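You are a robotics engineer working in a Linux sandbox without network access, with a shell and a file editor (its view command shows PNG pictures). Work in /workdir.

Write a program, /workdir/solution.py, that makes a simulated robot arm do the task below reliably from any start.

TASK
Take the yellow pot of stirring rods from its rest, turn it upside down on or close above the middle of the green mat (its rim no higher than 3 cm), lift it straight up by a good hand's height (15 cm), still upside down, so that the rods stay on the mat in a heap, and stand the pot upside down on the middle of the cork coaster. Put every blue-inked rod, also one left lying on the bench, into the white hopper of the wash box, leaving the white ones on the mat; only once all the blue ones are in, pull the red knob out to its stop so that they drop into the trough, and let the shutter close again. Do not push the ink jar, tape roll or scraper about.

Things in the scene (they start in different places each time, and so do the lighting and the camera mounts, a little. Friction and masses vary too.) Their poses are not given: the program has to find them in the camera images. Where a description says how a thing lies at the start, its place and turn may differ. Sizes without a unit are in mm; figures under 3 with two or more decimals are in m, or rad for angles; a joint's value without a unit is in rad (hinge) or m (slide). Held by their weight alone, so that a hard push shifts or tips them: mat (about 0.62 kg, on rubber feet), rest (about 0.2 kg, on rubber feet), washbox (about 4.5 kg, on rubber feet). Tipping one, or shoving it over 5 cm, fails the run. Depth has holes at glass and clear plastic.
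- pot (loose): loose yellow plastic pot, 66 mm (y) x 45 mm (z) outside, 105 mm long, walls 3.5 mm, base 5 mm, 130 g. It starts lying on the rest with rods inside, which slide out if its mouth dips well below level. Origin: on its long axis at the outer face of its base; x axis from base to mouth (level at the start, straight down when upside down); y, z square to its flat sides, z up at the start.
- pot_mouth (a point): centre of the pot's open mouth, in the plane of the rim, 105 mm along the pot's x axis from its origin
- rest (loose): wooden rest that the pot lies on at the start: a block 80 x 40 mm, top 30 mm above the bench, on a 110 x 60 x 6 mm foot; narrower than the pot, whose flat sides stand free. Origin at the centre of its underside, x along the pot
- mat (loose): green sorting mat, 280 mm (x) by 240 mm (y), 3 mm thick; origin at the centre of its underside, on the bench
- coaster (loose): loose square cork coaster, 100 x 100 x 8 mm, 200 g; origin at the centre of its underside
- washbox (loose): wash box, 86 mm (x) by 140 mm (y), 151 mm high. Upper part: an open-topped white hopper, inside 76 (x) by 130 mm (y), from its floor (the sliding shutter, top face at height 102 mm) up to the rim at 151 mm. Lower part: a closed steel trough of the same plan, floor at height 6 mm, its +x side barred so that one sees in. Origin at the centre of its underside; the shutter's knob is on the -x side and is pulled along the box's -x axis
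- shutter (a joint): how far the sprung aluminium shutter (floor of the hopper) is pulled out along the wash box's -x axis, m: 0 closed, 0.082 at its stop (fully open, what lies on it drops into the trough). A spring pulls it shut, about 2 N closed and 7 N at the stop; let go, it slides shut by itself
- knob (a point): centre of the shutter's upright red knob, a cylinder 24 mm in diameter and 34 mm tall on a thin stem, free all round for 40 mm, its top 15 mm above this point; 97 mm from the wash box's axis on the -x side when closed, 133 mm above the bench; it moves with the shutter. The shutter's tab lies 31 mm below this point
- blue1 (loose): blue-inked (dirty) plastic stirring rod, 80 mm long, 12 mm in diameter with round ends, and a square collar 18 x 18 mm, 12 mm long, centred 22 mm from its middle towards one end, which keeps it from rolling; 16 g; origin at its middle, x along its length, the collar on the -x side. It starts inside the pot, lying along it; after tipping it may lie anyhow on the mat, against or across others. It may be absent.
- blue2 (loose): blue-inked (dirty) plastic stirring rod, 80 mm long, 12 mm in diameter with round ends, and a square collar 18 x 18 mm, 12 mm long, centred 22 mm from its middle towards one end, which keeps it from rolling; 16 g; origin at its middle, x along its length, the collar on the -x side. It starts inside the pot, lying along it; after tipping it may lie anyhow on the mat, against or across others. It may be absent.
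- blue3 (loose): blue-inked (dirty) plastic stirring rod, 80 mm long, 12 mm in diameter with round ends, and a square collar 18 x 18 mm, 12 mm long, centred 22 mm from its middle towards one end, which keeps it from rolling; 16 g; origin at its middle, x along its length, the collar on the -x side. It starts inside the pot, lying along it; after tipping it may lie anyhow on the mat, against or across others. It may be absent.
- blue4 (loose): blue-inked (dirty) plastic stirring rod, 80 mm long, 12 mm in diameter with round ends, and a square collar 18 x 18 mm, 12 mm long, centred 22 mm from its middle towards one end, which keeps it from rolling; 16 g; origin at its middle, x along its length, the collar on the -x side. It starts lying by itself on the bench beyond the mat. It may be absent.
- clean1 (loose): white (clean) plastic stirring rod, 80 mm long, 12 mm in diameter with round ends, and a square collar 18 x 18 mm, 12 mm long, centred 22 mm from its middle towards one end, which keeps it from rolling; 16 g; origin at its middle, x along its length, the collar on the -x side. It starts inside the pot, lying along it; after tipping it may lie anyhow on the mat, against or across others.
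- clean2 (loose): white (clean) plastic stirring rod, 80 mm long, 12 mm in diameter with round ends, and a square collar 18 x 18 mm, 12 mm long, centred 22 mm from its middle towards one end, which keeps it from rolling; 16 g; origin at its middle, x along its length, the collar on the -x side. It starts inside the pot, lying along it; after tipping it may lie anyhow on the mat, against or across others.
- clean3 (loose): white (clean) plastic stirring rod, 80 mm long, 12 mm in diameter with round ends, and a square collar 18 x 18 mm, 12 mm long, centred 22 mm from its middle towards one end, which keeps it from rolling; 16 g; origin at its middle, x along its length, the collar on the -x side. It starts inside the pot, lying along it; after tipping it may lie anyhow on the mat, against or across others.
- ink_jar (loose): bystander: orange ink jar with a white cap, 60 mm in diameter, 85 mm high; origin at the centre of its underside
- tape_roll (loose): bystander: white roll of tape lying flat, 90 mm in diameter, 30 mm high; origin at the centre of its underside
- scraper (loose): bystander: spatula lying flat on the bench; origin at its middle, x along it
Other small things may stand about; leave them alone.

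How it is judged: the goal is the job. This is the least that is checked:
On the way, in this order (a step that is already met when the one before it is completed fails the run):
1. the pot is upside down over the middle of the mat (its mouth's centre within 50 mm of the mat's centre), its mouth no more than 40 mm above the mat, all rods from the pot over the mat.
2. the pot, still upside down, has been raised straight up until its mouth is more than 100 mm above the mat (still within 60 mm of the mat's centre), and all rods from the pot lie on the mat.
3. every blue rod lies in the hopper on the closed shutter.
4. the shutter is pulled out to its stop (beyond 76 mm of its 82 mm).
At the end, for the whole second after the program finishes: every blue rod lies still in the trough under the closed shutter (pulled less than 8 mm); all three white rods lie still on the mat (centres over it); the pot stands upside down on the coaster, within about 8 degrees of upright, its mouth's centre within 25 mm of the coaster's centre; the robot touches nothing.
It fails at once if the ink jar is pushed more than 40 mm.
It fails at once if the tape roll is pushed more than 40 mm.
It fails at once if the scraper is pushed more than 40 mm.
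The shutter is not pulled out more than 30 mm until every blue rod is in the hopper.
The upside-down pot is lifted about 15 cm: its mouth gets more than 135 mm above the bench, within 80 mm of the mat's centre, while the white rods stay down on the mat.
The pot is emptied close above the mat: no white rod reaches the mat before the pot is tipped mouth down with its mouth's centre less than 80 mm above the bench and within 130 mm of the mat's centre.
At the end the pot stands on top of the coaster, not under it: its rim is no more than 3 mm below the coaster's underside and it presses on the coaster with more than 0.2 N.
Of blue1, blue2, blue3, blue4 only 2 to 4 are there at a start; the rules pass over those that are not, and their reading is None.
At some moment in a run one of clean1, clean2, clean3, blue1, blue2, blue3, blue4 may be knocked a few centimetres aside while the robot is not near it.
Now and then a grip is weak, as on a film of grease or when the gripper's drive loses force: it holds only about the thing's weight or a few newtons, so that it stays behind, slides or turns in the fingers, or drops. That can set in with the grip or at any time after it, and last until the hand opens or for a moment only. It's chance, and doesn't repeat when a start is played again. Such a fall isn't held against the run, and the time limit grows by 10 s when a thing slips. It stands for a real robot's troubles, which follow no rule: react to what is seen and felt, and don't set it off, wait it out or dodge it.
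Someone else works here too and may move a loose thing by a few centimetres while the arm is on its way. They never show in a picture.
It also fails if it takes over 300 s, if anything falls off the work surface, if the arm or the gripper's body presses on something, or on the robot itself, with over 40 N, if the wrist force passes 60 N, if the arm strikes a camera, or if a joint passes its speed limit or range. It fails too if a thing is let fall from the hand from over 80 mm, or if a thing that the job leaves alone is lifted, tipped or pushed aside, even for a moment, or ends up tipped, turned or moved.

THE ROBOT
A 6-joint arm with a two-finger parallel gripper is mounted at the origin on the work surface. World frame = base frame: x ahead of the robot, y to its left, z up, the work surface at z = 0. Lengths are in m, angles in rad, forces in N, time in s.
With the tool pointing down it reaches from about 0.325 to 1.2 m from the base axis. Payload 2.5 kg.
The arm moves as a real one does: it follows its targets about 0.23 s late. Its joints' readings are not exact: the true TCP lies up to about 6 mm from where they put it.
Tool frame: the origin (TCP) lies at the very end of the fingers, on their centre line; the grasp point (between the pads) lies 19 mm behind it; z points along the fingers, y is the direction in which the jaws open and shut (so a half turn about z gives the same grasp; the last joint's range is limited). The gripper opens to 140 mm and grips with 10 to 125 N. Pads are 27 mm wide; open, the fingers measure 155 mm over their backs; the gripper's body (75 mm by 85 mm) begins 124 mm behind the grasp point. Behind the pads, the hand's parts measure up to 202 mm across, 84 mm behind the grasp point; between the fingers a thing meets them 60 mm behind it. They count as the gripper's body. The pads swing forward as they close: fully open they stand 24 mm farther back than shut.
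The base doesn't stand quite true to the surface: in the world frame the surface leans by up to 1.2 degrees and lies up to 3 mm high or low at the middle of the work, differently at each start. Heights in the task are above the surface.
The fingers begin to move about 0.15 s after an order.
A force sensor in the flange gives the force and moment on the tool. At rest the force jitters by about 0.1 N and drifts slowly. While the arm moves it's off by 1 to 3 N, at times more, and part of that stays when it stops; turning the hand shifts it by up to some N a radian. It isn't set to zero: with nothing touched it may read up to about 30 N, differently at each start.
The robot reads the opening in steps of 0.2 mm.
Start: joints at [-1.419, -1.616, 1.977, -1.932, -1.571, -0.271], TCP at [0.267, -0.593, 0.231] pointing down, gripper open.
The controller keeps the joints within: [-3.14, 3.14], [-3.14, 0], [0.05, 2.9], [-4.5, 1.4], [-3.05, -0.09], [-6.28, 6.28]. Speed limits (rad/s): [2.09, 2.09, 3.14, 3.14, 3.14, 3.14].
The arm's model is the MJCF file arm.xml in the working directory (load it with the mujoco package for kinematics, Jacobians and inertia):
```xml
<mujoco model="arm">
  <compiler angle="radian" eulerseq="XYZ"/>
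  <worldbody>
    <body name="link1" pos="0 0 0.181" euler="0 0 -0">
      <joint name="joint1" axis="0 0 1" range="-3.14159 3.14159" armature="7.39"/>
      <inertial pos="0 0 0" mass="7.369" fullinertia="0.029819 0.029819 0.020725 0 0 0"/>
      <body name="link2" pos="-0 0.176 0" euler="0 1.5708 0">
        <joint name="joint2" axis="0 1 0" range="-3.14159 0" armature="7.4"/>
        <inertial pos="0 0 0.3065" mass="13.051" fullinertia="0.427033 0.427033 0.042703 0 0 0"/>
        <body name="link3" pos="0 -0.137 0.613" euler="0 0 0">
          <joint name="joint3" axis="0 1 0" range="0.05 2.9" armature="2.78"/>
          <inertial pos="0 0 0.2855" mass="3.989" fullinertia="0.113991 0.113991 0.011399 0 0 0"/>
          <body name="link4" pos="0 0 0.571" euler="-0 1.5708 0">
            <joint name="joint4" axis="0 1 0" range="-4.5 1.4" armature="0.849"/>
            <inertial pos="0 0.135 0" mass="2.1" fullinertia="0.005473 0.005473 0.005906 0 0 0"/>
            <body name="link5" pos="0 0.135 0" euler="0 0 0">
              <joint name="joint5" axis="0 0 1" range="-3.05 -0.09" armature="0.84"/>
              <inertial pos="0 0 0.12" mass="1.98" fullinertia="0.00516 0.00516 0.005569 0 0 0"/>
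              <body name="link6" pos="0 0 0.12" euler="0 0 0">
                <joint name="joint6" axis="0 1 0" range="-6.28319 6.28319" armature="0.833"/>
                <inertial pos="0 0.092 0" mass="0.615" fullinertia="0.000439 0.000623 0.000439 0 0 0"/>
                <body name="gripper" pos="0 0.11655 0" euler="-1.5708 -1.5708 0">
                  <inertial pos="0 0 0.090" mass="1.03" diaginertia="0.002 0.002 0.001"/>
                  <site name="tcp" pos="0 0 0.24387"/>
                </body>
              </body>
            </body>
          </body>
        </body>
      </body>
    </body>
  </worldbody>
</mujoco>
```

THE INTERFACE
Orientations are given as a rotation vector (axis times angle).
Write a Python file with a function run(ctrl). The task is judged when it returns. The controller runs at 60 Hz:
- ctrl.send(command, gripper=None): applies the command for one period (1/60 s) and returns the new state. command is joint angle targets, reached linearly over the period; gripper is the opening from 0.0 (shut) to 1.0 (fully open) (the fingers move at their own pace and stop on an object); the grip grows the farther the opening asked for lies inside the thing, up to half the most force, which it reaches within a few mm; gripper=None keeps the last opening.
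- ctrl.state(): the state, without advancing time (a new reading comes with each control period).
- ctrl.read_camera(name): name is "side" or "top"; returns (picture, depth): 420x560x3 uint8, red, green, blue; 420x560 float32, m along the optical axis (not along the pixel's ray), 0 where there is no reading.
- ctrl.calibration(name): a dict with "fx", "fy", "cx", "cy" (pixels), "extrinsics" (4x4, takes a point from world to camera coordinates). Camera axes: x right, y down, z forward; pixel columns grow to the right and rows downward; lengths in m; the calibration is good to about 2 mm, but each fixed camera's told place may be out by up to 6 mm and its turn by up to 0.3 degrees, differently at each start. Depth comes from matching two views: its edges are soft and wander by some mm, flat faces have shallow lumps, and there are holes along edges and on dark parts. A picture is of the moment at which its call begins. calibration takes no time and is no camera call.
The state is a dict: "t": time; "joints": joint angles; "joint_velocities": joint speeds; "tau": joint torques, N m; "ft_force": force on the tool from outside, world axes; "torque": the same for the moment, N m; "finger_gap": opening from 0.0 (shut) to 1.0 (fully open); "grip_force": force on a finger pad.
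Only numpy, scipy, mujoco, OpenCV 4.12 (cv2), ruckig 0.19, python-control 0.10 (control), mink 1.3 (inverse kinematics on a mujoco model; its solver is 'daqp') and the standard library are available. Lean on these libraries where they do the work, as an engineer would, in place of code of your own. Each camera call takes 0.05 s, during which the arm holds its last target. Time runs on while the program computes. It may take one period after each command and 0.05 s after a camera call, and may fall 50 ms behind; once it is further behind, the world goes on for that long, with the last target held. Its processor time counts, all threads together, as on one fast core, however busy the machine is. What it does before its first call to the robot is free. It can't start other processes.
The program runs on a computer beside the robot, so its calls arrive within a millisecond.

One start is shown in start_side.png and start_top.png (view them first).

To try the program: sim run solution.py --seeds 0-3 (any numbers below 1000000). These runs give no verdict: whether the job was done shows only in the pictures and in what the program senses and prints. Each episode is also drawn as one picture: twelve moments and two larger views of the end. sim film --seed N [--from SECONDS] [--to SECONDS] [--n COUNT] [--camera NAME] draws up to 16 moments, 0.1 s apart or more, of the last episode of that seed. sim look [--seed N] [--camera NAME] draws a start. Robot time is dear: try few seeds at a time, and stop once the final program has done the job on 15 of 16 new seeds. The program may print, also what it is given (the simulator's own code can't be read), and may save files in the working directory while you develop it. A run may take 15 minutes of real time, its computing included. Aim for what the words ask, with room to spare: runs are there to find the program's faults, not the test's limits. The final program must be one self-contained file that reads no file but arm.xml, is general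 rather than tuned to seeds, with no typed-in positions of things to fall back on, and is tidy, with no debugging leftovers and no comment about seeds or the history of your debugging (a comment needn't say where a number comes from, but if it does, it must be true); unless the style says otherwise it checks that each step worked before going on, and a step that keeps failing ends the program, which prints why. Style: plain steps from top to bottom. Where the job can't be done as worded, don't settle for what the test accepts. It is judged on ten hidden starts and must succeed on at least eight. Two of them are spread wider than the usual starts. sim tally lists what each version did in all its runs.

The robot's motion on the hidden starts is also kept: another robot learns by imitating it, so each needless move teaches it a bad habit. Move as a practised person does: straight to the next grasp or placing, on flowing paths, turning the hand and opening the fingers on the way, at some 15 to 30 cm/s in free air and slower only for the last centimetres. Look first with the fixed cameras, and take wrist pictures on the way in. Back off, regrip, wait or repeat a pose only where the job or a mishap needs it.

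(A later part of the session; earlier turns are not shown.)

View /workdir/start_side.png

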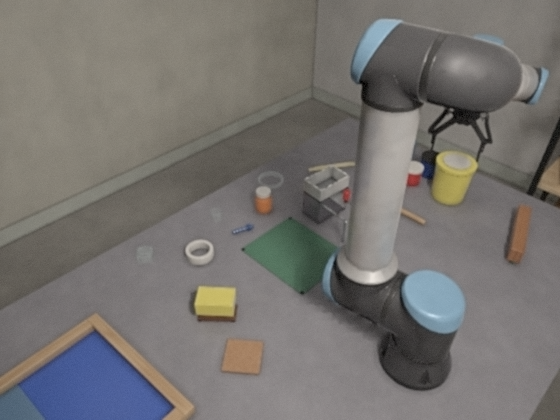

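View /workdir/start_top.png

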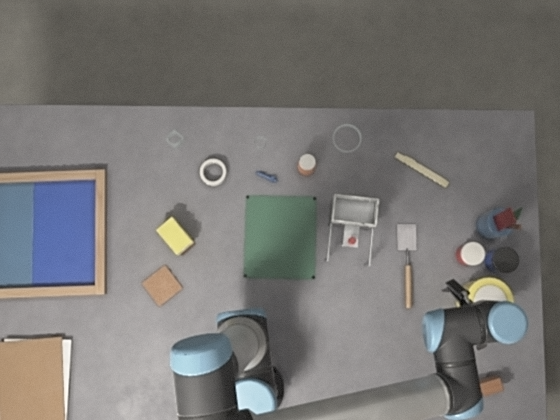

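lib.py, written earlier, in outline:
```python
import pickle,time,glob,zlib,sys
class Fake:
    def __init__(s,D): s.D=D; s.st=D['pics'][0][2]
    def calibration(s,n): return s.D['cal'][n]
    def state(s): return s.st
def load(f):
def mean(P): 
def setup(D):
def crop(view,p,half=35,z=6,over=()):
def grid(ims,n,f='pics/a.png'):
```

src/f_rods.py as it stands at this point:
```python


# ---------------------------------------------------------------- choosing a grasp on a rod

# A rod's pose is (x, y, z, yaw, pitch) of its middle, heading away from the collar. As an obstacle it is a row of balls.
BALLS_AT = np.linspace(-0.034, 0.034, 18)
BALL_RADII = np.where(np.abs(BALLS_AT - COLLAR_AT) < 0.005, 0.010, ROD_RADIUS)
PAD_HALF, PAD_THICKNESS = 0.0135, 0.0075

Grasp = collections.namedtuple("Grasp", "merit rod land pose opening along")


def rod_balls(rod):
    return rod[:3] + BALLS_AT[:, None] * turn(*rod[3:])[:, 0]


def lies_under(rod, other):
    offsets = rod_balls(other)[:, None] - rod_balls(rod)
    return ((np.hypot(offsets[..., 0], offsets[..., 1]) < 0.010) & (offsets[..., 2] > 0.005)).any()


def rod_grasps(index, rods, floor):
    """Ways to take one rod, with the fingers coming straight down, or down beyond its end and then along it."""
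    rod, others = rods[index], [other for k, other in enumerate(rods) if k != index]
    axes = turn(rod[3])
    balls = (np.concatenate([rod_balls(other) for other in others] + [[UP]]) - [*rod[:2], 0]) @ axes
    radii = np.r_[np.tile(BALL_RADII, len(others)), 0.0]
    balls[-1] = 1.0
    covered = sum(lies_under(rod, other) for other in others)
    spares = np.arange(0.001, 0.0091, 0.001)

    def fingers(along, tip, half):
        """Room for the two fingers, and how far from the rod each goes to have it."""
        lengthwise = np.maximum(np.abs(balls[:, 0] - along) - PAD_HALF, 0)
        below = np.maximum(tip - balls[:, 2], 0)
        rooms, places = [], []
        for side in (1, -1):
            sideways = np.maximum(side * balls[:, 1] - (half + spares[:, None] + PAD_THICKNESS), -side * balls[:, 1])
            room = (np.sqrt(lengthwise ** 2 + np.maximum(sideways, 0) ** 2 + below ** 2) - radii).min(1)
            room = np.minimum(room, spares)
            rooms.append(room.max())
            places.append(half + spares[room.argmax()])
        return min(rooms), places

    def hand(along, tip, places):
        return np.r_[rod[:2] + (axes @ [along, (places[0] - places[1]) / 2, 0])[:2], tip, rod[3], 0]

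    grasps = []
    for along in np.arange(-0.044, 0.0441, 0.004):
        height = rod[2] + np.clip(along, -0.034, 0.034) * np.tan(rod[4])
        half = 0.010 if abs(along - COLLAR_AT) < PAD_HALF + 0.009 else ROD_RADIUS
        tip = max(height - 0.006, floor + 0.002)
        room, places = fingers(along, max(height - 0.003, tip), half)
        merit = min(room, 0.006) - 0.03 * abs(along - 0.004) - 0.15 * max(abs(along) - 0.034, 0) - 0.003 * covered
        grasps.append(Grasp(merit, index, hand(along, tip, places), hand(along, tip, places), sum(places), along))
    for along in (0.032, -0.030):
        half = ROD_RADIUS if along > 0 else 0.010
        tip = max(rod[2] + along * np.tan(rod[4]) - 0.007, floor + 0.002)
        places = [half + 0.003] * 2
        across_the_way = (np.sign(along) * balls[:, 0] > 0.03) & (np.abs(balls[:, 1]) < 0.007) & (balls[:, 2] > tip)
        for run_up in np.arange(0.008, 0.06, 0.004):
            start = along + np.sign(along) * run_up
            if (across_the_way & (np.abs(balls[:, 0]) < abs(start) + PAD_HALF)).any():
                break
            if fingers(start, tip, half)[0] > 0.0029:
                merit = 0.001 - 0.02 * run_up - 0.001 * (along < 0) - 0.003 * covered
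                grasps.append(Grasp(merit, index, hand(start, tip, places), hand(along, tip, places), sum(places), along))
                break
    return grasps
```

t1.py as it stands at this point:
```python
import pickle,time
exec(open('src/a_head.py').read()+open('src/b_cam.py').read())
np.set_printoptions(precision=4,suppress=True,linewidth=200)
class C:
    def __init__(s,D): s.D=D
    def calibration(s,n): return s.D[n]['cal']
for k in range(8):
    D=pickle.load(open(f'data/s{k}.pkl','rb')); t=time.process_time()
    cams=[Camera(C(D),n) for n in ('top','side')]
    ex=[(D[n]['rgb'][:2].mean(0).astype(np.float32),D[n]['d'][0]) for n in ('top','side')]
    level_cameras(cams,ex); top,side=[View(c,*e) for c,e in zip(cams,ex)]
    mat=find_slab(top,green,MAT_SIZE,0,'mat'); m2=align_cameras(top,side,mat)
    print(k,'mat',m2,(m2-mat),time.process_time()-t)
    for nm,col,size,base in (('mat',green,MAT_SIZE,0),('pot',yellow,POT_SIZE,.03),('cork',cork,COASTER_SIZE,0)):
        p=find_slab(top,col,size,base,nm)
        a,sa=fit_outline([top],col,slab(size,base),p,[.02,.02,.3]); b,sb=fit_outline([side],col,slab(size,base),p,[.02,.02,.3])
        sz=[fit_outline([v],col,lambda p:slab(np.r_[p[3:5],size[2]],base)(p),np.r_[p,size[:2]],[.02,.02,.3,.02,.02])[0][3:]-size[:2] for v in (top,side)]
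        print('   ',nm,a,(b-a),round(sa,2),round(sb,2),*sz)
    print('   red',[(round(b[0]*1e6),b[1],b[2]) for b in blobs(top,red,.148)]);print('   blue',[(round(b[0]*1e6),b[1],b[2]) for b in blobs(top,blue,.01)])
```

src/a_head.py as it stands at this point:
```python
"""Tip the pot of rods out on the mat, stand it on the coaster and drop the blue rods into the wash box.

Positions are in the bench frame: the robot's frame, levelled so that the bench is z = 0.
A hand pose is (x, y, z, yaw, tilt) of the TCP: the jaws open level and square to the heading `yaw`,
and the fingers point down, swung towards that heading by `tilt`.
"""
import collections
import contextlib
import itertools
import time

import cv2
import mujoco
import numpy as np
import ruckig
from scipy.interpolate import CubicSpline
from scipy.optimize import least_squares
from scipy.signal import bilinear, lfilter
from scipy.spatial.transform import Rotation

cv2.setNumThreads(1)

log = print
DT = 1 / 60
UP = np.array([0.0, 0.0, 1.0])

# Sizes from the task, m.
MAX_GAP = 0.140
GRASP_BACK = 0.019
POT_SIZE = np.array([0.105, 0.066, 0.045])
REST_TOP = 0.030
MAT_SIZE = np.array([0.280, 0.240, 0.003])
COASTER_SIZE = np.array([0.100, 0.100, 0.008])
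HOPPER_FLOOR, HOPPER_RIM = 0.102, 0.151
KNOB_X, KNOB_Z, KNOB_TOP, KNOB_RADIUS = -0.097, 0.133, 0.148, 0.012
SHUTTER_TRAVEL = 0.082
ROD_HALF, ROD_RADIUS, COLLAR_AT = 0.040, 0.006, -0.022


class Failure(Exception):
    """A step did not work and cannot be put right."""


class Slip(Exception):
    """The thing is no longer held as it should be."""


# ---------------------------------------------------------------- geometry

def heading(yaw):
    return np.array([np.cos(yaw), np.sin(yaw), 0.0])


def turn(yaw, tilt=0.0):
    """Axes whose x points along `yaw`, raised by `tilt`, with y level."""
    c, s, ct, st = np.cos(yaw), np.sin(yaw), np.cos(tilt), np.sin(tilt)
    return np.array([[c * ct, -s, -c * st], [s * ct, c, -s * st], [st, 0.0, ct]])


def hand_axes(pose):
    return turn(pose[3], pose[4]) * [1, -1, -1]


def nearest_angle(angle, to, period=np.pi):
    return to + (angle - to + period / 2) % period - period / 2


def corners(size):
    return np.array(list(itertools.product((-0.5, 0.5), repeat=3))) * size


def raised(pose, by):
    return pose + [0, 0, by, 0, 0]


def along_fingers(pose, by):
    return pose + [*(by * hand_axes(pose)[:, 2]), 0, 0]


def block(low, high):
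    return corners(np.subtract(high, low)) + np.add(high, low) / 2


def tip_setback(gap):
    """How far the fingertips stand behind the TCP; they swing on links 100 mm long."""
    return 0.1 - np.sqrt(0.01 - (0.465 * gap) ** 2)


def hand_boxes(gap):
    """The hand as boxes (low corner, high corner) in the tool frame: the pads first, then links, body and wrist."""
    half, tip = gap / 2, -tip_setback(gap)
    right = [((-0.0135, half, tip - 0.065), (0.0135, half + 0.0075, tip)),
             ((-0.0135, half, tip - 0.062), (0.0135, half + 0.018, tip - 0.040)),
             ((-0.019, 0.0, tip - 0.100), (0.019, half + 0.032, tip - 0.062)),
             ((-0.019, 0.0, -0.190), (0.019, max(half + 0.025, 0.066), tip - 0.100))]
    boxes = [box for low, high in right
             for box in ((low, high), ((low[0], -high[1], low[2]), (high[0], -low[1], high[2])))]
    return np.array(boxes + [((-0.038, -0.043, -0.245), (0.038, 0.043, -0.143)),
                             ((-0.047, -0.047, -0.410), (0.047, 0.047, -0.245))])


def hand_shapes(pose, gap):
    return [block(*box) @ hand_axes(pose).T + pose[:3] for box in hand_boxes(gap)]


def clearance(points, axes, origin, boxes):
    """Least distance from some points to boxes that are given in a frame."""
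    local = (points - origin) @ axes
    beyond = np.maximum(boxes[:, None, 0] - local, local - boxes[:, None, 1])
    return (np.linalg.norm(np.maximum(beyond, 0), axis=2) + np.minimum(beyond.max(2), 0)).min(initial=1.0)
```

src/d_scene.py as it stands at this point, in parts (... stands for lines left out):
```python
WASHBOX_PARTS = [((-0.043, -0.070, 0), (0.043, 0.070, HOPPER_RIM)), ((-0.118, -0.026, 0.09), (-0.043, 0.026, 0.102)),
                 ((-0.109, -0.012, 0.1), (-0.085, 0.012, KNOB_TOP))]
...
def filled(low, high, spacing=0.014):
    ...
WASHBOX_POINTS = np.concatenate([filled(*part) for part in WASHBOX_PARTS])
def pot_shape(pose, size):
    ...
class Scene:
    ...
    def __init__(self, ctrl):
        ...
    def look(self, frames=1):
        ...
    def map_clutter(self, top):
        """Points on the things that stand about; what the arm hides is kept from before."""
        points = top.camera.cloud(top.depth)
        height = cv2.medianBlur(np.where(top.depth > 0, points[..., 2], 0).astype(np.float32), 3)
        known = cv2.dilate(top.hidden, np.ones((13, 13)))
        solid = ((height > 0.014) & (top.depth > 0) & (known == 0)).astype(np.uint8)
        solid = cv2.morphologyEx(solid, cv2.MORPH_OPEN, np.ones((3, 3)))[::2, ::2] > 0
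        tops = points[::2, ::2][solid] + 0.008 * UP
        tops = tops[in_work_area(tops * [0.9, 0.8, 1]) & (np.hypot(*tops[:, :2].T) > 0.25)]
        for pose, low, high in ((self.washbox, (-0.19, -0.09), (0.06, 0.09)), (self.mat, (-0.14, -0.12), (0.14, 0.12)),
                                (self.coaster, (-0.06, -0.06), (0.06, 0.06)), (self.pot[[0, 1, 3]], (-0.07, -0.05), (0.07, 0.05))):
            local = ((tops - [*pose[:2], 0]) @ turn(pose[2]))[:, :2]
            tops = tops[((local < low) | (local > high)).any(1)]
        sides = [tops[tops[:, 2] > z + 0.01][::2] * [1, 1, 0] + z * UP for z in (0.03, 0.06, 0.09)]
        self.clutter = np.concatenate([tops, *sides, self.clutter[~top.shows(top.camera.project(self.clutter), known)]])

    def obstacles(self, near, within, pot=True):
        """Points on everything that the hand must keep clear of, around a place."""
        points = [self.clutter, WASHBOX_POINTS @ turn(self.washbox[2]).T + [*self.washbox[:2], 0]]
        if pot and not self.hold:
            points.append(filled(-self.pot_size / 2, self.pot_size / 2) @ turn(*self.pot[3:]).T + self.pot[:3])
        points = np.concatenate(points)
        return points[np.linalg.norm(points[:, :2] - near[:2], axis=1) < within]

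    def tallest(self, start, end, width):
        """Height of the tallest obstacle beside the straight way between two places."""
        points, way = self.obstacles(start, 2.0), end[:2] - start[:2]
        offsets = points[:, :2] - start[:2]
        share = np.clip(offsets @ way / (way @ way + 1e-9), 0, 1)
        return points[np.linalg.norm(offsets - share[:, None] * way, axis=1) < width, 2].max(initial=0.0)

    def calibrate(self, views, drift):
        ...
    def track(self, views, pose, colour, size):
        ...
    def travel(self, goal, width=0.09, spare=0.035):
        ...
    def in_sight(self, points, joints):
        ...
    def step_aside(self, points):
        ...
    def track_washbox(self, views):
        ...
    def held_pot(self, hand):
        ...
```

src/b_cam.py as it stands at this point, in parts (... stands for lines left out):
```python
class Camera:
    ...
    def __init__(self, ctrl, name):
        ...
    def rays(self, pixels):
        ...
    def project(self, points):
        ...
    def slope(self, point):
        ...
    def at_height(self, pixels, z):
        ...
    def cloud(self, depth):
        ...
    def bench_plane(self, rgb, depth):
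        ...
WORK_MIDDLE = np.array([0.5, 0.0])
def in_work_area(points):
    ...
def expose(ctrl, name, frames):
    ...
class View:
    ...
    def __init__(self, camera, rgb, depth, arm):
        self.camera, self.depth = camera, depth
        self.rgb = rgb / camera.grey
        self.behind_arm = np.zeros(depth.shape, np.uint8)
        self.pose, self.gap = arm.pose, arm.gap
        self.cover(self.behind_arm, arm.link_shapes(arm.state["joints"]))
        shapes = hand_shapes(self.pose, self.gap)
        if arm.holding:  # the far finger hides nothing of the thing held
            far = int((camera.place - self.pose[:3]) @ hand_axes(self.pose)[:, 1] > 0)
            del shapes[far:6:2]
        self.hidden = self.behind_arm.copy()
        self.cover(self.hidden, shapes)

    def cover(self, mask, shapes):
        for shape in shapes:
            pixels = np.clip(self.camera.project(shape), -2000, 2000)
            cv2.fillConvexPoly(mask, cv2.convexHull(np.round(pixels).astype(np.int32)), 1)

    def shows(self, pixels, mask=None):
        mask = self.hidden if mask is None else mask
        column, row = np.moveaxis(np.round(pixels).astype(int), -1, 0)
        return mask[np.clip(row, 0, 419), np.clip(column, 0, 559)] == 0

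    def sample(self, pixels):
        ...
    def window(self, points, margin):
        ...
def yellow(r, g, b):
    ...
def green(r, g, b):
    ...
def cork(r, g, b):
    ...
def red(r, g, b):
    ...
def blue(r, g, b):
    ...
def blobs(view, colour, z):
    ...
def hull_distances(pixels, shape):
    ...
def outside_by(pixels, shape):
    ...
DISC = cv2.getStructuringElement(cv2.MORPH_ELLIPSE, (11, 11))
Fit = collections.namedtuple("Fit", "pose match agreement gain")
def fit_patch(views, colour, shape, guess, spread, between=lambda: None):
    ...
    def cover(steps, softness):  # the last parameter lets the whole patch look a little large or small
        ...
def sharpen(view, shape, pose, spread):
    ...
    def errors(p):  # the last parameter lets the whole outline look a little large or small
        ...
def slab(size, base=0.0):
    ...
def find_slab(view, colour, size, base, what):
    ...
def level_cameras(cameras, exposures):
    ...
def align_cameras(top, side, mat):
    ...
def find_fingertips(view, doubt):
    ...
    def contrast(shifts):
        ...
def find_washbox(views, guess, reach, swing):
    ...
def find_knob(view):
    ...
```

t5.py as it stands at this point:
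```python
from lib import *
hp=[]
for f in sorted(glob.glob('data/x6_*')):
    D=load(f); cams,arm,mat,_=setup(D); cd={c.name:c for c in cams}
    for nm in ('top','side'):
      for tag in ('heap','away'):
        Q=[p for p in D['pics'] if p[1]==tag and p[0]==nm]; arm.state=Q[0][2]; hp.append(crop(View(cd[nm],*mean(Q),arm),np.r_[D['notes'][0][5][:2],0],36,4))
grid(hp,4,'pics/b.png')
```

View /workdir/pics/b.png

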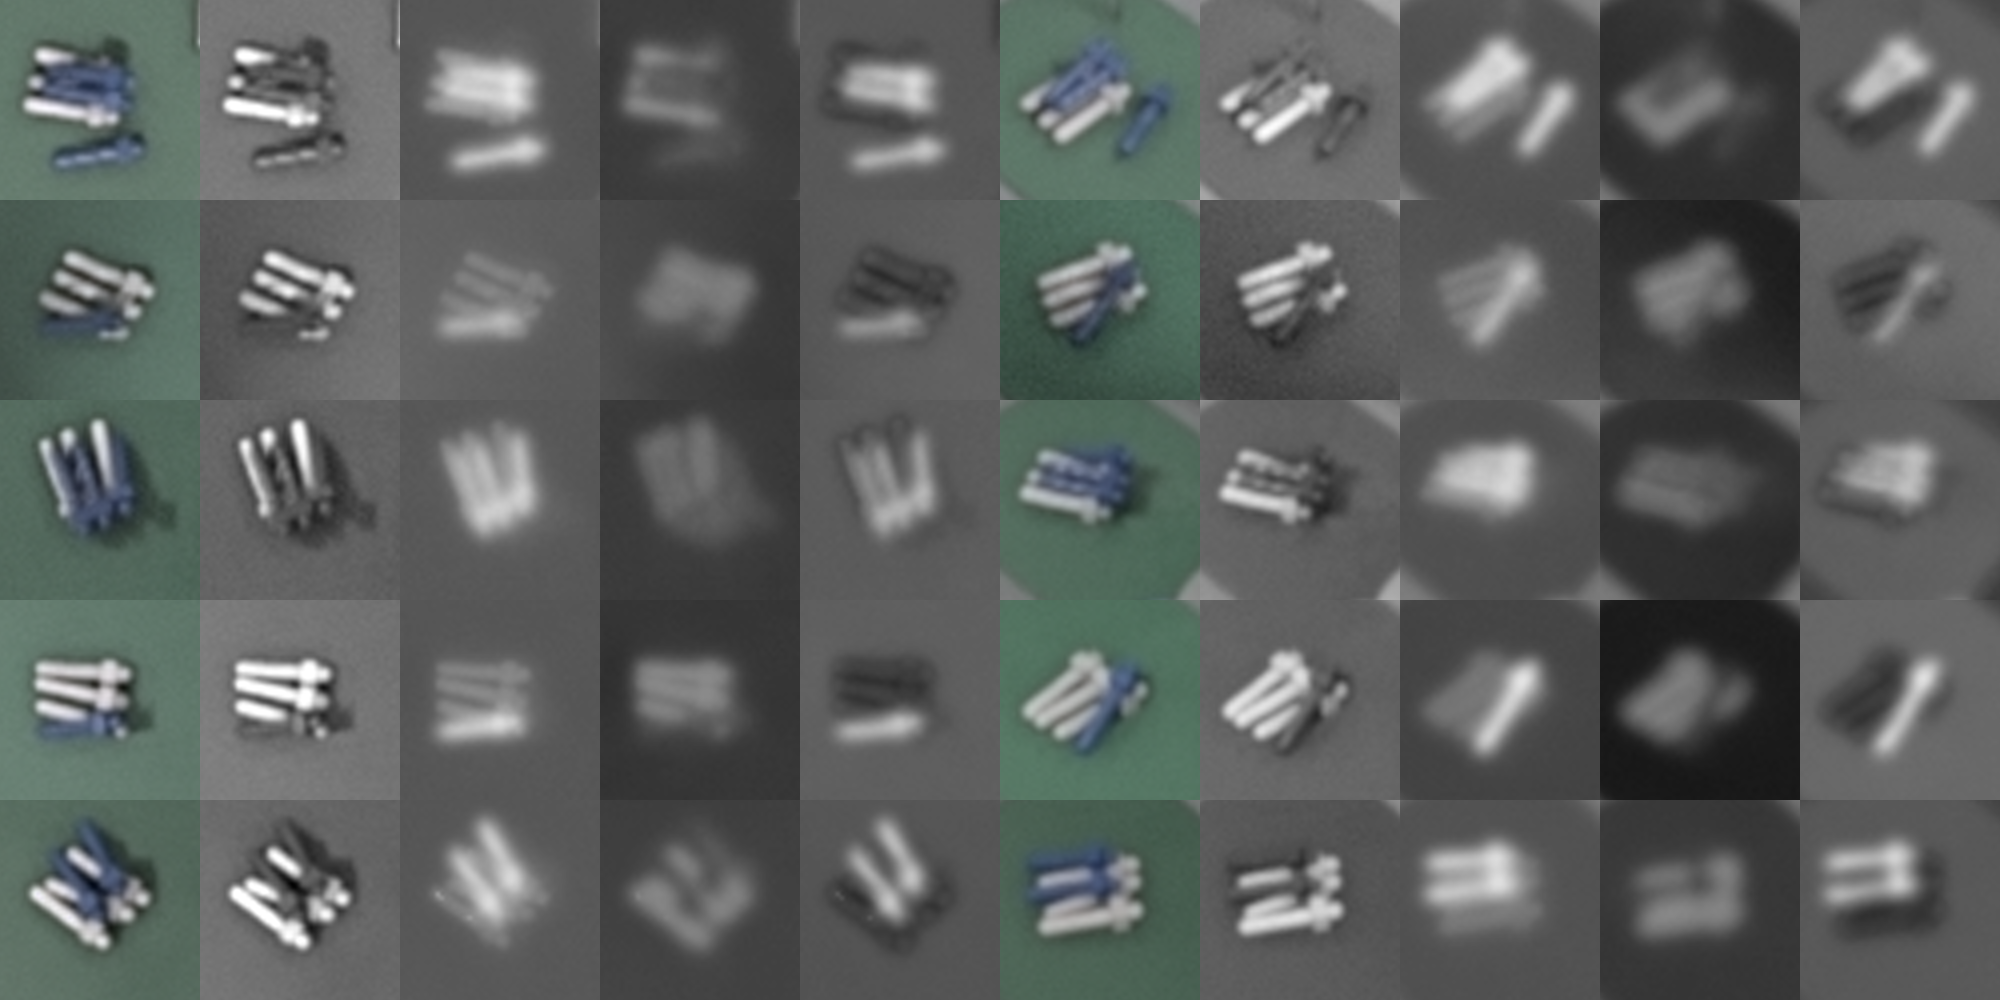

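```bash
cd /workdir; git init -q . 2>/dev/null; mv src/f_rods.py src/f_grasp.py; cat > src/f_a_rods.py <<'E'


# ---------------------------------------------------------------- seeing the rods

# A rod's pose is (x, y, z, yaw, pitch) of its middle, heading away from the collar. As an obstacle it is a row of balls.
Rod = collections.namedtuple("Rod", "colour pose")
WHITE, BLUE = 0, 1
BALLS_AT = np.linspace(-0.034, 0.034, 18)
BALL_RADII = np.where(np.abs(BALLS_AT - COLLAR_AT) < 0.005, 0.010, ROD_RADIUS)
ROD_BLUR = (0.6, 1.25)  # pixels: brightness is sharper than colour
ROD_STEPS = np.array([0.001, 0.001, 0.001, 0.03, 0.03])


def rod_axes(poses):
    yaw, pitch = poses[..., 3], poses[..., 4]
    return np.stack([np.cos(yaw) * np.cos(pitch), np.sin(yaw) * np.cos(pitch), np.sin(pitch)], axis=-1)


def rod_balls(poses):
    return poses[..., None, :3] + BALLS_AT[:, None] * rod_axes(poses)[..., None, :]


def within_mat(mat, points, margin=0.0):
    return (np.abs((points[..., :2] - mat[:2]) @ turn(mat[2])[:2, :2]) < MAT_SIZE[:2] / 2 - margin).all(-1)


def floor_under(mat, points):
    return MAT_SIZE[2] * within_mat(mat, points)


def spread_out(values, mask, default):
    """Smooth field through the values under a mask."""
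    small = [cv2.GaussianBlur(cv2.resize(a.astype(np.float32), None, fx=0.25, fy=0.25, interpolation=cv2.INTER_AREA),
                              (0, 0), 2.2) for a in (values * mask, mask)]
    return cv2.resize((small[0] + 0.003 * default) / (small[1] + 0.003), values.shape[::-1])


class RodView:
    """A view unmixed into how much of each pixel is white rod and how much blue rod."""

    def __init__(self, scene, view):
        self.camera = camera = view.camera
        r, g, b = cv2.split(view.rgb)
        mat, area, others = (np.zeros(r.shape, np.uint8) for _ in range(3))
        view.cover(mat, [slab(MAT_SIZE - [0.016, 0.016, 0])(scene.mat)])
        view.cover(area, [block((0.2, -0.56, 0), (0.92, 0.5, 0))])
        view.cover(others, scene.known_shapes(view))
        self.free = ((view.hidden | cv2.dilate(others, np.ones((3, 3)))) == 0) & (area > 0)

        plain_mat = cv2.erode((self.free & (mat > 0) & (green(r, g, b) > 1.2)).astype(np.uint8), np.ones((3, 3))) > 0
        mat_r, mat_g, mat_b = np.median(view.rgb[plain_mat], axis=0) if plain_mat.sum() > 50 else (0.6, 0.9, 0.75)
        blueness = b - g + (mat_g - mat_b) / (mat_g - mat_r) * (g - r)  # nil on the mat and on anything grey
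        plain_bench = self.free & (mat == 0) & (np.abs(r - g) < 0.08) & (np.abs(blueness) < 0.04) & (r > 0.4)
        shade = np.where(mat, spread_out(g / mat_g, plain_mat, 1.0), spread_out(r, plain_bench, 1.0))
        ground = np.where(mat, mat_r + 0.07, 1.12)
        blueness = cv2.GaussianBlur(blueness / shade, (0, 0), 0.6) * self.free
        full_blue = max(np.partition(blueness.ravel(), -25)[-25] / 0.88, 0.13)
        blueness = np.clip(blueness / full_blue, 0, 1.1)
        whiteness = np.clip((r / shade - ground) / (1.4 - ground), 0, 1) * np.clip(2.5 - 3 * blueness, 0, 1)
        self.maps = np.array([whiteness * self.free, blueness], np.float32)

    def draw(self, poses, pixels):
        """How much of each pixel is covered by a rod in each of these poses, and its distance from the camera there."""
        ends = rod_balls(poses)[:, [0, -1]]
        first, last = np.moveaxis(self.camera.project(ends).astype(np.float32), 1, 0)
        ranges = ((ends - self.camera.place) @ self.camera.axes[:, 2]).astype(np.float32)
        scale = (self.camera.focal[0] / ranges[:, :1, None]).astype(np.float32)
        length = np.linalg.norm(last - first, axis=1)[:, None, None] + 1e-6
        du, dv = (last - first).T[..., None, None] / length
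        u, v = pixels[0] - first[:, :1, None], pixels[1] - first[:, 1:, None]
        along, across = u * du + v * dv, np.abs(v * du - u * dv)
        nearest = np.clip(along, 0, length)
        shaft = np.hypot(along - nearest, across) - ROD_RADIUS * scale
        collar_half = 0.006 * scale * np.float32(1.0) + 0.2
        collar = np.maximum(np.abs(along - length * np.float32((COLLAR_AT + 0.034) / 0.068)) - collar_half, across - 0.0098 * scale)
        distance = ranges[:, :1, None] + (ranges[:, 1:, None] - ranges[:, :1, None]) * nearest / length
        return np.clip(0.5 - np.minimum(shaft, collar), 0, 1), distance

    def layers(self, rods, pixels):
        """Cover and distance of the nearest rod of each colour."""
        shape = (2, pixels[1].size, pixels[0].size)
        covers, distances = np.zeros(shape, np.float32), np.full(shape, 3.0, np.float32)
        if rods:
            for rod, cover, distance in zip(rods, *self.draw(np.array([rod.pose for rod in rods]), pixels)):
                covers[rod.colour] += cover
                distances[rod.colour] = np.where(cover > 0, np.minimum(distances[rod.colour], distance), distances[rod.colour])
        return covers, distances

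    def comparer(self, rods, around, margin=7):
        """A function that gives the differences from the picture near `around` when one more rod joins `rods`."""
        ends = self.camera.project(around)
        low = np.clip(ends.min(0) - margin, 0, (550, 410)).astype(int)
        high = np.clip(ends.max(0) + margin + 1, low + 5, (560, 420)).astype(int)
        pixels = np.arange(low[0], high[0], dtype=np.float32), np.arange(low[1], high[1], dtype=np.float32)[:, None]
        window = np.s_[low[1]:high[1], low[0]:high[0]]
        maps, free = self.maps[:, window[0], window[1]], self.free[window]
        covers, distances = self.layers(rods, pixels)
        blurs = [[gaussian_filter1d(np.eye(n, dtype=np.float32), s, mode="nearest") for n in free.shape] for s in ROD_BLUR]

        def differences(colour, poses):
            cover, distance = [list(layer) for layer in (covers, distances)]
            own_cover, own_distance = self.draw(poses, pixels)
            cover[colour] = cover[colour] + own_cover
            distance[colour] = np.where(own_cover > 0, np.minimum(distance[colour], own_distance), distance[colour])
            white, blue = np.minimum(cover[WHITE], 1), np.minimum(cover[BLUE], 1)
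            blue_in_front = np.clip(0.5 + (distance[WHITE] - distance[BLUE]) / 0.008, 0, 1)
            seen = white * (1 - blue * blue_in_front), blue * (1 - white * (1 - blue_in_front))
            return np.stack([(rows.T @ image @ columns - target) * free
                             for image, target, (rows, columns) in zip(seen, maps, blurs)], axis=1)

        return differences


class RodFinder:
    """Finds the poses for which the rods, drawn into the views, look most like the pictures."""

    def __init__(self, scene, views):
        self.scene, self.between = scene, scene.arm.keep_moving
        self.views = []
        for view in views:
            self.views.append(RodView(scene, view))
            self.between()

    def lying(self, x, y, yaw, collar_up=0.0, tip_up=0.0):
        collar, tip = 0.010 + collar_up, ROD_RADIUS + tip_up
        z = floor_under(self.scene.mat, np.array([x, y])) + (collar + tip) / 2
        return np.array([x, y, z, yaw, np.arcsin((tip - collar) / 0.068)])

    def refine(self, colour, starts, others, tries=2):
        """Best pose of one rod among the others, from several starts, and by how much it improves the drawing."""
        starts = np.array(starts)
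        around = rod_balls(starts).reshape(-1, 3)
        comparers = [view.comparer(others, around) for view in self.views]
        near = [rod_balls(o.pose)[::2] for o in others if np.linalg.norm(o.pose[:2] - starts[0, :2]) < 0.09]
        near = np.concatenate(near + [[3 * UP]])
        floor = floor_under(self.scene.mat, starts[0])

        def errors(poses):
            self.between()
            balls = rod_balls(poses)
            above = balls[:, [3, -1], 2] - floor - [0.009, ROD_RADIUS]
            apart = np.sqrt(((balls[:, ::2, None] - near) ** 2).sum(3).min(2))
            physics = [np.minimum(above, 0) / 0.0007, np.maximum(above, 0) / 0.012, np.maximum(0.012 - apart, 0) / 0.004]
            return np.concatenate([compare(colour, poses).reshape(len(poses), -1) for compare in comparers] + physics, axis=1)

        def cost(poses):
            return (errors(poses) ** 2).sum(1)

        best = (np.inf, None)
        for pose in starts[np.argsort(cost(starts))[:tries]]:
            for _ in range(6):
                error = errors(pose + np.r_[[np.zeros(5)], np.diag(ROD_STEPS)])
                slopes = error[1:] - error[0]
                step = -np.linalg.solve(slopes @ slopes.T + 0.02 * np.eye(5), slopes @ error[0])
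                trials = pose + np.outer([0, 0.6, 1.4], np.clip(step, -4, 4) * ROD_STEPS)
                costs = cost(trials)
                pose = trials[costs.argmin()]
                if costs[0] - costs.min() < 0.15:
                    break
            best = min(best, (costs.min(), pose), key=lambda b: b[0])
        absent = sum((compare(colour, starts[:1] + [0.4, 0, 0, 0, 0]) ** 2).sum() for compare in comparers)
        return best[1], absent - best[0]

    def stances(self, pose):
        """The ways in which a rod may lie along the same line: either way round, flat or propped on others."""
        return [self.lying(*pose[:2], pose[3] + flip, *ups) for flip in (0, np.pi)
                for ups in ((0, 0), (0.014, 0), (0, 0.013), (0.014, 0.012))]

    def candidates(self, colour, rods):
        """Lines in the top view along which there is much of a colour that the rods do not explain."""
        view = self.views[0]
        missing = view.maps[colour].copy()
        bare = np.clip(1 - view.maps[1 - colour], 0, 1) * view.free
        for rod in rods:
            (u, v), (rows, columns) = view.camera.project(rod.pose[:3]).astype(int), missing.shape
            window = np.s_[max(v - 20, 0):min(v + 20, rows), max(u - 20, 0):min(u + 20, columns)]
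            pixels = np.arange(columns, dtype=np.float32)[window[1]], np.arange(rows, dtype=np.float32)[window[0], None]
            if rod.colour == colour and missing[window].size:
                cover = cv2.GaussianBlur(view.draw(rod.pose[None], pixels)[0][0], (0, 0), ROD_BLUR[colour])
                missing[window] -= cover
                bare[window] *= 1 - cover
        votes = cv2.GaussianBlur(np.clip(missing, -0.2, 1) - 0.22 * bare, (0, 0), 0.8)
        seeds = np.argwhere(cv2.dilate(votes, np.ones((9, 9)))[::2, ::2] > 0.15)[:, ::-1] * 2.0
        if not len(seeds):
            return []
        seeds = seeds[::1 + len(seeds) // 900]
        yaws = np.arange(0, np.pi, np.pi / 20)
        lines = np.einsum("ij,yj,s->ysi", view.camera.slope(np.r_[self.scene.mat[:2], 0.01]),
                          np.array([heading(yaw) for yaw in yaws]), np.linspace(-0.036, 0.036, 10))
        scores = cv2.remap(votes, (seeds[:, None] + lines.reshape(-1, 2)).astype(np.float32), None, cv2.INTER_LINEAR)
        scores = scores.reshape(len(seeds), len(yaws), -1).mean(2)
        found = []
        for _ in range(2):
            seed, turn_index = np.unravel_index(scores.argmax(), scores.shape)
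            if scores[seed, turn_index] > 0.02:
                found.append(np.r_[view.camera.at_height(seeds[seed], 0.014), yaws[turn_index]])
            scores[np.linalg.norm(seeds - seeds[seed], axis=1) < 3.5] = -1
        return found

    def add_rods(self, rods):
        for colour, most in ((BLUE, 4), (WHITE, 3)):
            while sum(rod.colour == colour for rod in rods) < most:
                fits = [self.refine(colour, self.stances(line), rods, 1) for line in self.candidates(colour, rods)]
                pose, gain = max(fits, key=lambda fit: fit[1], default=(None, 0))
                if gain < ENOUGH[colour]:
                    break
                rods.append(Rod(colour, pose))

    def find(self, known):
        """The rods on the mat and the bench, starting from where they were known to be."""
        rods = list(known)
        for thorough in (False, True, True):
            for rod in list(rods):
                others = [other for other in rods if other is not rod]
                starts = [rod.pose] + (self.stances(rod.pose) if thorough else [])
                pose, gain = self.refine(rod.colour, starts, others, 1 + thorough)
                rods = others + [Rod(rod.colour, pose)] * int(gain >= ENOUGH[rod.colour])
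            self.add_rods(rods)
        return rods


ENOUGH = (5.0, 9.0)  # least improvement of the drawing that counts as a white or a blue rod
E
python - <<'E'
s=open('src/f_grasp.py').read()
a=s.index("# A rod's pose is"); b=s.index("PAD_HALF, PAD")
s=s[:a]+s[b:]
a=s.index("def rod_balls"); b=s.index("def lies_under")
s=s[:a]+s[b:]
open('src/f_grasp.py','w').write(s)
s=open('src/a_head.py').read().replace("from scipy.optimize","from scipy.ndimage import gaussian_filter1d\nfrom scipy.optimize"); open('src/a_head.py','w').write(s)
s=open('src/d_scene.py').read()
s=s.replace('''    def tallest(''','''    def known_shapes(self, view):
        """Shapes that a rod must not be looked for in: the wash box, the pot, the clutter and whatever is held."""
        shapes = [block(*part) @ turn(self.washbox[2]).T + [*self.washbox[:2], 0] for part in WASHBOX_PARTS]
        shapes.append(pot_shape(self.pot, self.pot_size + 0.006))
        if view.holding:
            shapes.append(corners([0.18, 0.04, 0.05]) @ hand_axes(view.pose).T + view.pose[:3])
        return shapes + self.clutter_shapes

    def tallest(''')
s=s.replace('''        sides = [tops''','''        self.clutter_shapes = []
        for contour in cv2.findContours(cv2.dilate(top.marks(tops), np.ones((5, 5))), cv2.RETR_EXTERNAL, cv2.CHAIN_APPROX_NONE)[0]:
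            part = tops[outside_by(top.camera.project(tops), contour[:, 0].astype(float)) < 0]
            rim = cv2.convexHull(part[:, :2].astype(np.float32))[:, 0]
            rim = rim + 0.008 * np.sign(rim - rim.mean(0))
            self.clutter_shapes.append(np.array([[*p, z] for p in rim for z in (0, part[:, 2].max())]))
        sides = [tops''')
open('src/d_scene.py','w').write(s)
s=open('src/b_cam.py').read()
s=s.replace("self.pose, self.gap = arm.pose, arm.gap","self.pose, self.gap, self.holding = arm.pose, arm.gap, arm.holding")
s=s.replace('''    def shows(''','''    def marks(self, points):
        mask = np.zeros_like(self.hidden)
        column, row = np.round(self.camera.project(points)).astype(int).T
        mask[np.clip(row, 0, 419), np.clip(column, 0, 559)] = 1
        return mask

    def shows(''')
open('src/b_cam.py','w').write(s)
E
cat >> lib.py <<'E'
class Replay:
    def __init__(s,D): s.D=D; s.st=D['pics'][0][2]; s.k=0
    def calibration(s,n): return s.D['cal'][n]
    def state(s): return s.st
    def read_camera(s,n): p=s.D['pics'][s.k]; s.k+=1; return p[3],p[4]
    def send(s,q,g): return s.st
def replay(f):
    D=load(f); sc=Scene(Replay(D)); sc.arm.keep_moving=lambda:None; return D,sc
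def views_of(sc,P):
    V=[]
    for c in sc.cameras:
        Q=[p for p in P if p[0]==c.name]; sc.arm.state=Q[0][2]; V.append(View(c,*mean(Q),sc.arm))
    return V
def show_rods(V,rods,c,half=27,z=6):
    o=[]
    for v in V:
        im=crop(v,c,half,z); org=np.round(v.camera.project(c)).astype(int)-half; px=lambda p:tuple(np.round((v.camera.project(p)-org+.5)*z-.5).astype(int).tolist())
        for r in rods:
            B=rod_balls(r.pose); col=(0,255,255) if r.colour else (0,0,255); cv2.line(im,px(B[0]),px(B[-1]),col,1,cv2.LINE_AA); cv2.circle(im,px(B[3]),4,col,1,cv2.LINE_AA)
            if v is V[0]:
                for b in B[[0,-1]]: cv2.putText(im,'%.0f'%(b[2]*1000),px(b),0,.4,col,1,cv2.LINE_AA)
        o.append(im)
    return o
E
cat > t15.py <<'E'
from lib import *
ims=[]
for f in sorted(glob.glob('data/x6_*'))+sorted(glob.glob('data/x4_*')):
    D,sc=replay(f); sc.mat=D['notes'][0][5]; sc.pot=np.r_[sc.coaster[:2],.06,0,-1.57]
    for tag in ('heap','away'):
        V=views_of(sc,[p for p in D['pics'] if p[1]==tag]); t=time.process_time(); F=RodFinder(sc,V); t1=time.process_time(); rods=F.find([]); t2=time.process_time()
        g=[round(F.refine(r.colour,[r.pose],[o for o in rods if o is not r])[1]) for r in rods]
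        print(f,tag,round(t1-t,2),round(t2-t1,2),'blue',[x for x,r in zip(g,rods) if r.colour],'white',[x for x,r in zip(g,rods) if not r.colour],'off',[r.pose[:2] for r in rods if not within_mat(sc.mat,r.pose)])
        ims+=show_rods(V,rods,np.r_[np.median([r.pose[:2] for r in rods],0),.01],25,7)
grid(ims[:20],4); grid(ims[20:],4,'pics/b.png')
E
python t15.py
```

View /workdir/pics/a.png

```text
data/x6_11845.pkl heap 0.02 0.16 blue [85, 87, 87, 51] white [104, 156, 50] off [array([ 0.614 , -0.0795]), array([ 0.7508, -0.5191]), array([ 0.3495, -0.5288])]
data/x6_11845.pkl away 0.02 0.15 blue [88, 85, 89, 44] white [139, 154, 47] off [array([ 0.6147, -0.0834]), array([ 0.7588, -0.5056]), array([ 0.3493, -0.5289])]
data/x6_12693.pkl heap 0.02 0.14 blue [141, 97] white [69, 161, 76] off [array([ 0.6278, -0.0146]), array([ 0.7764, -0.5043]), array([ 0.7546, -0.5264])]
data/x6_12693.pkl away 0.02 0.13 blue [128, 110] white [82, 111, 75] off [array([ 0.6276, -0.0145]), array([ 0.776 , -0.5044]), array([ 0.7547, -0.5258])]
data/x6_14462.pkl heap 0.02 0.14 blue [67, 80, 56, 34] white [81, 83, 62] off [array([ 0.6856, -0.0302]), array([ 0.7764, -0.4958]), array([ 0.7645, -0.528 ]), array([0.7391, 0.101 ])]
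data/x6_14462.pkl away 0.02 0.15 blue [50, 63, 43, 65] white [104, 79, 53] off [array([ 0.6862, -0.0305]), array([ 0.7746, -0.498 ]), array([ 0.7662, -0.5316]), array([0.7353, 0.1138])]
data/x6_16112.pkl heap 0.02 0.14 blue [159, 60] white [159, 160, 145] off [array([ 0.673 , -0.1376]), array([ 0.7555, -0.5192])]
data/x6_16112.pkl away 0.02 0.1 blue [154, 93] white [154, 155, 140] off [array([ 0.6728, -0.1369]), array([ 0.7632, -0.5056])]
data/x6_29729.pkl heap 0.02 0.13 blue [115, 109, 122] white [103, 121, 110] off [array([0.2315, 0.09  ]), array([ 0.7615, -0.5208])]
data/x6_29729.pkl away 0.02 0.13 blue [121, 107, 61] white [103, 129, 115] off [array([0.2313, 0.0901]), array([ 0.7615, -0.5208])]
data/x6_7326.pkl heap 0.02 0.12 blue [118, 100] white [107, 171, 75] off [array([ 0.7558, -0.5164]), array([ 0.3519, -0.5037])]
data/x6_7326.pkl away 0.02 0.12 blue [118, 103] white [131, 174, 71] off [array([ 0.7609, -0.5048]), array([ 0.3526, -0.5033])]
data/x4_14462.pkl heap 0.02 0.14 blue [104, 75, 89, 74] white [106, 123, 105] off [array([ 0.6137, -0.1332]), array([ 0.6855, -0.031 ]), array([ 0.7766, -0.501 ])]
data/x4_14462.pkl away 0.02 0.14 blue [105, 103, 69, 67] white [149, 141, 132] off [array([ 0.6863, -0.0309]), array([ 0.6127, -0.131 ]), array([ 0.7739, -0.5051])]
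data/x4_20054.pkl heap 0.02 0.14 blue [94, 112, 47, 94] white [108, 109, 111] off [array([0.6204, 0.1261]), array([ 0.7493, -0.5166])]
data/x4_20054.pkl away 0.02 0.15 blue [97, 108, 99, 100] white [159, 159, 131] off [array([0.6197, 0.127 ]), array([ 0.7601, -0.5015])]
data/x4_23350.pkl heap 0.02 0.11 blue [91, 84] white [104, 71, 71] off [array([ 0.7684, -0.5081]), array([0.742, 0.102])]
data/x4_23350.pkl away 0.02 0.12 blue [91, 108] white [115, 85, 62] off [array([0.7415, 0.102 ])]
data/x4_7326.pkl heap 0.02 0.15 blue [118, 98] white [107, 76, 143] off [array([ 0.7556, -0.5143]), array([ 0.349 , -0.5041])]
data/x4_7326.pkl away 0.02 0.15 blue [98, 113] white [130, 168, 71] off [array([ 0.7609, -0.5048]), array([ 0.3526, -0.5034])]
```

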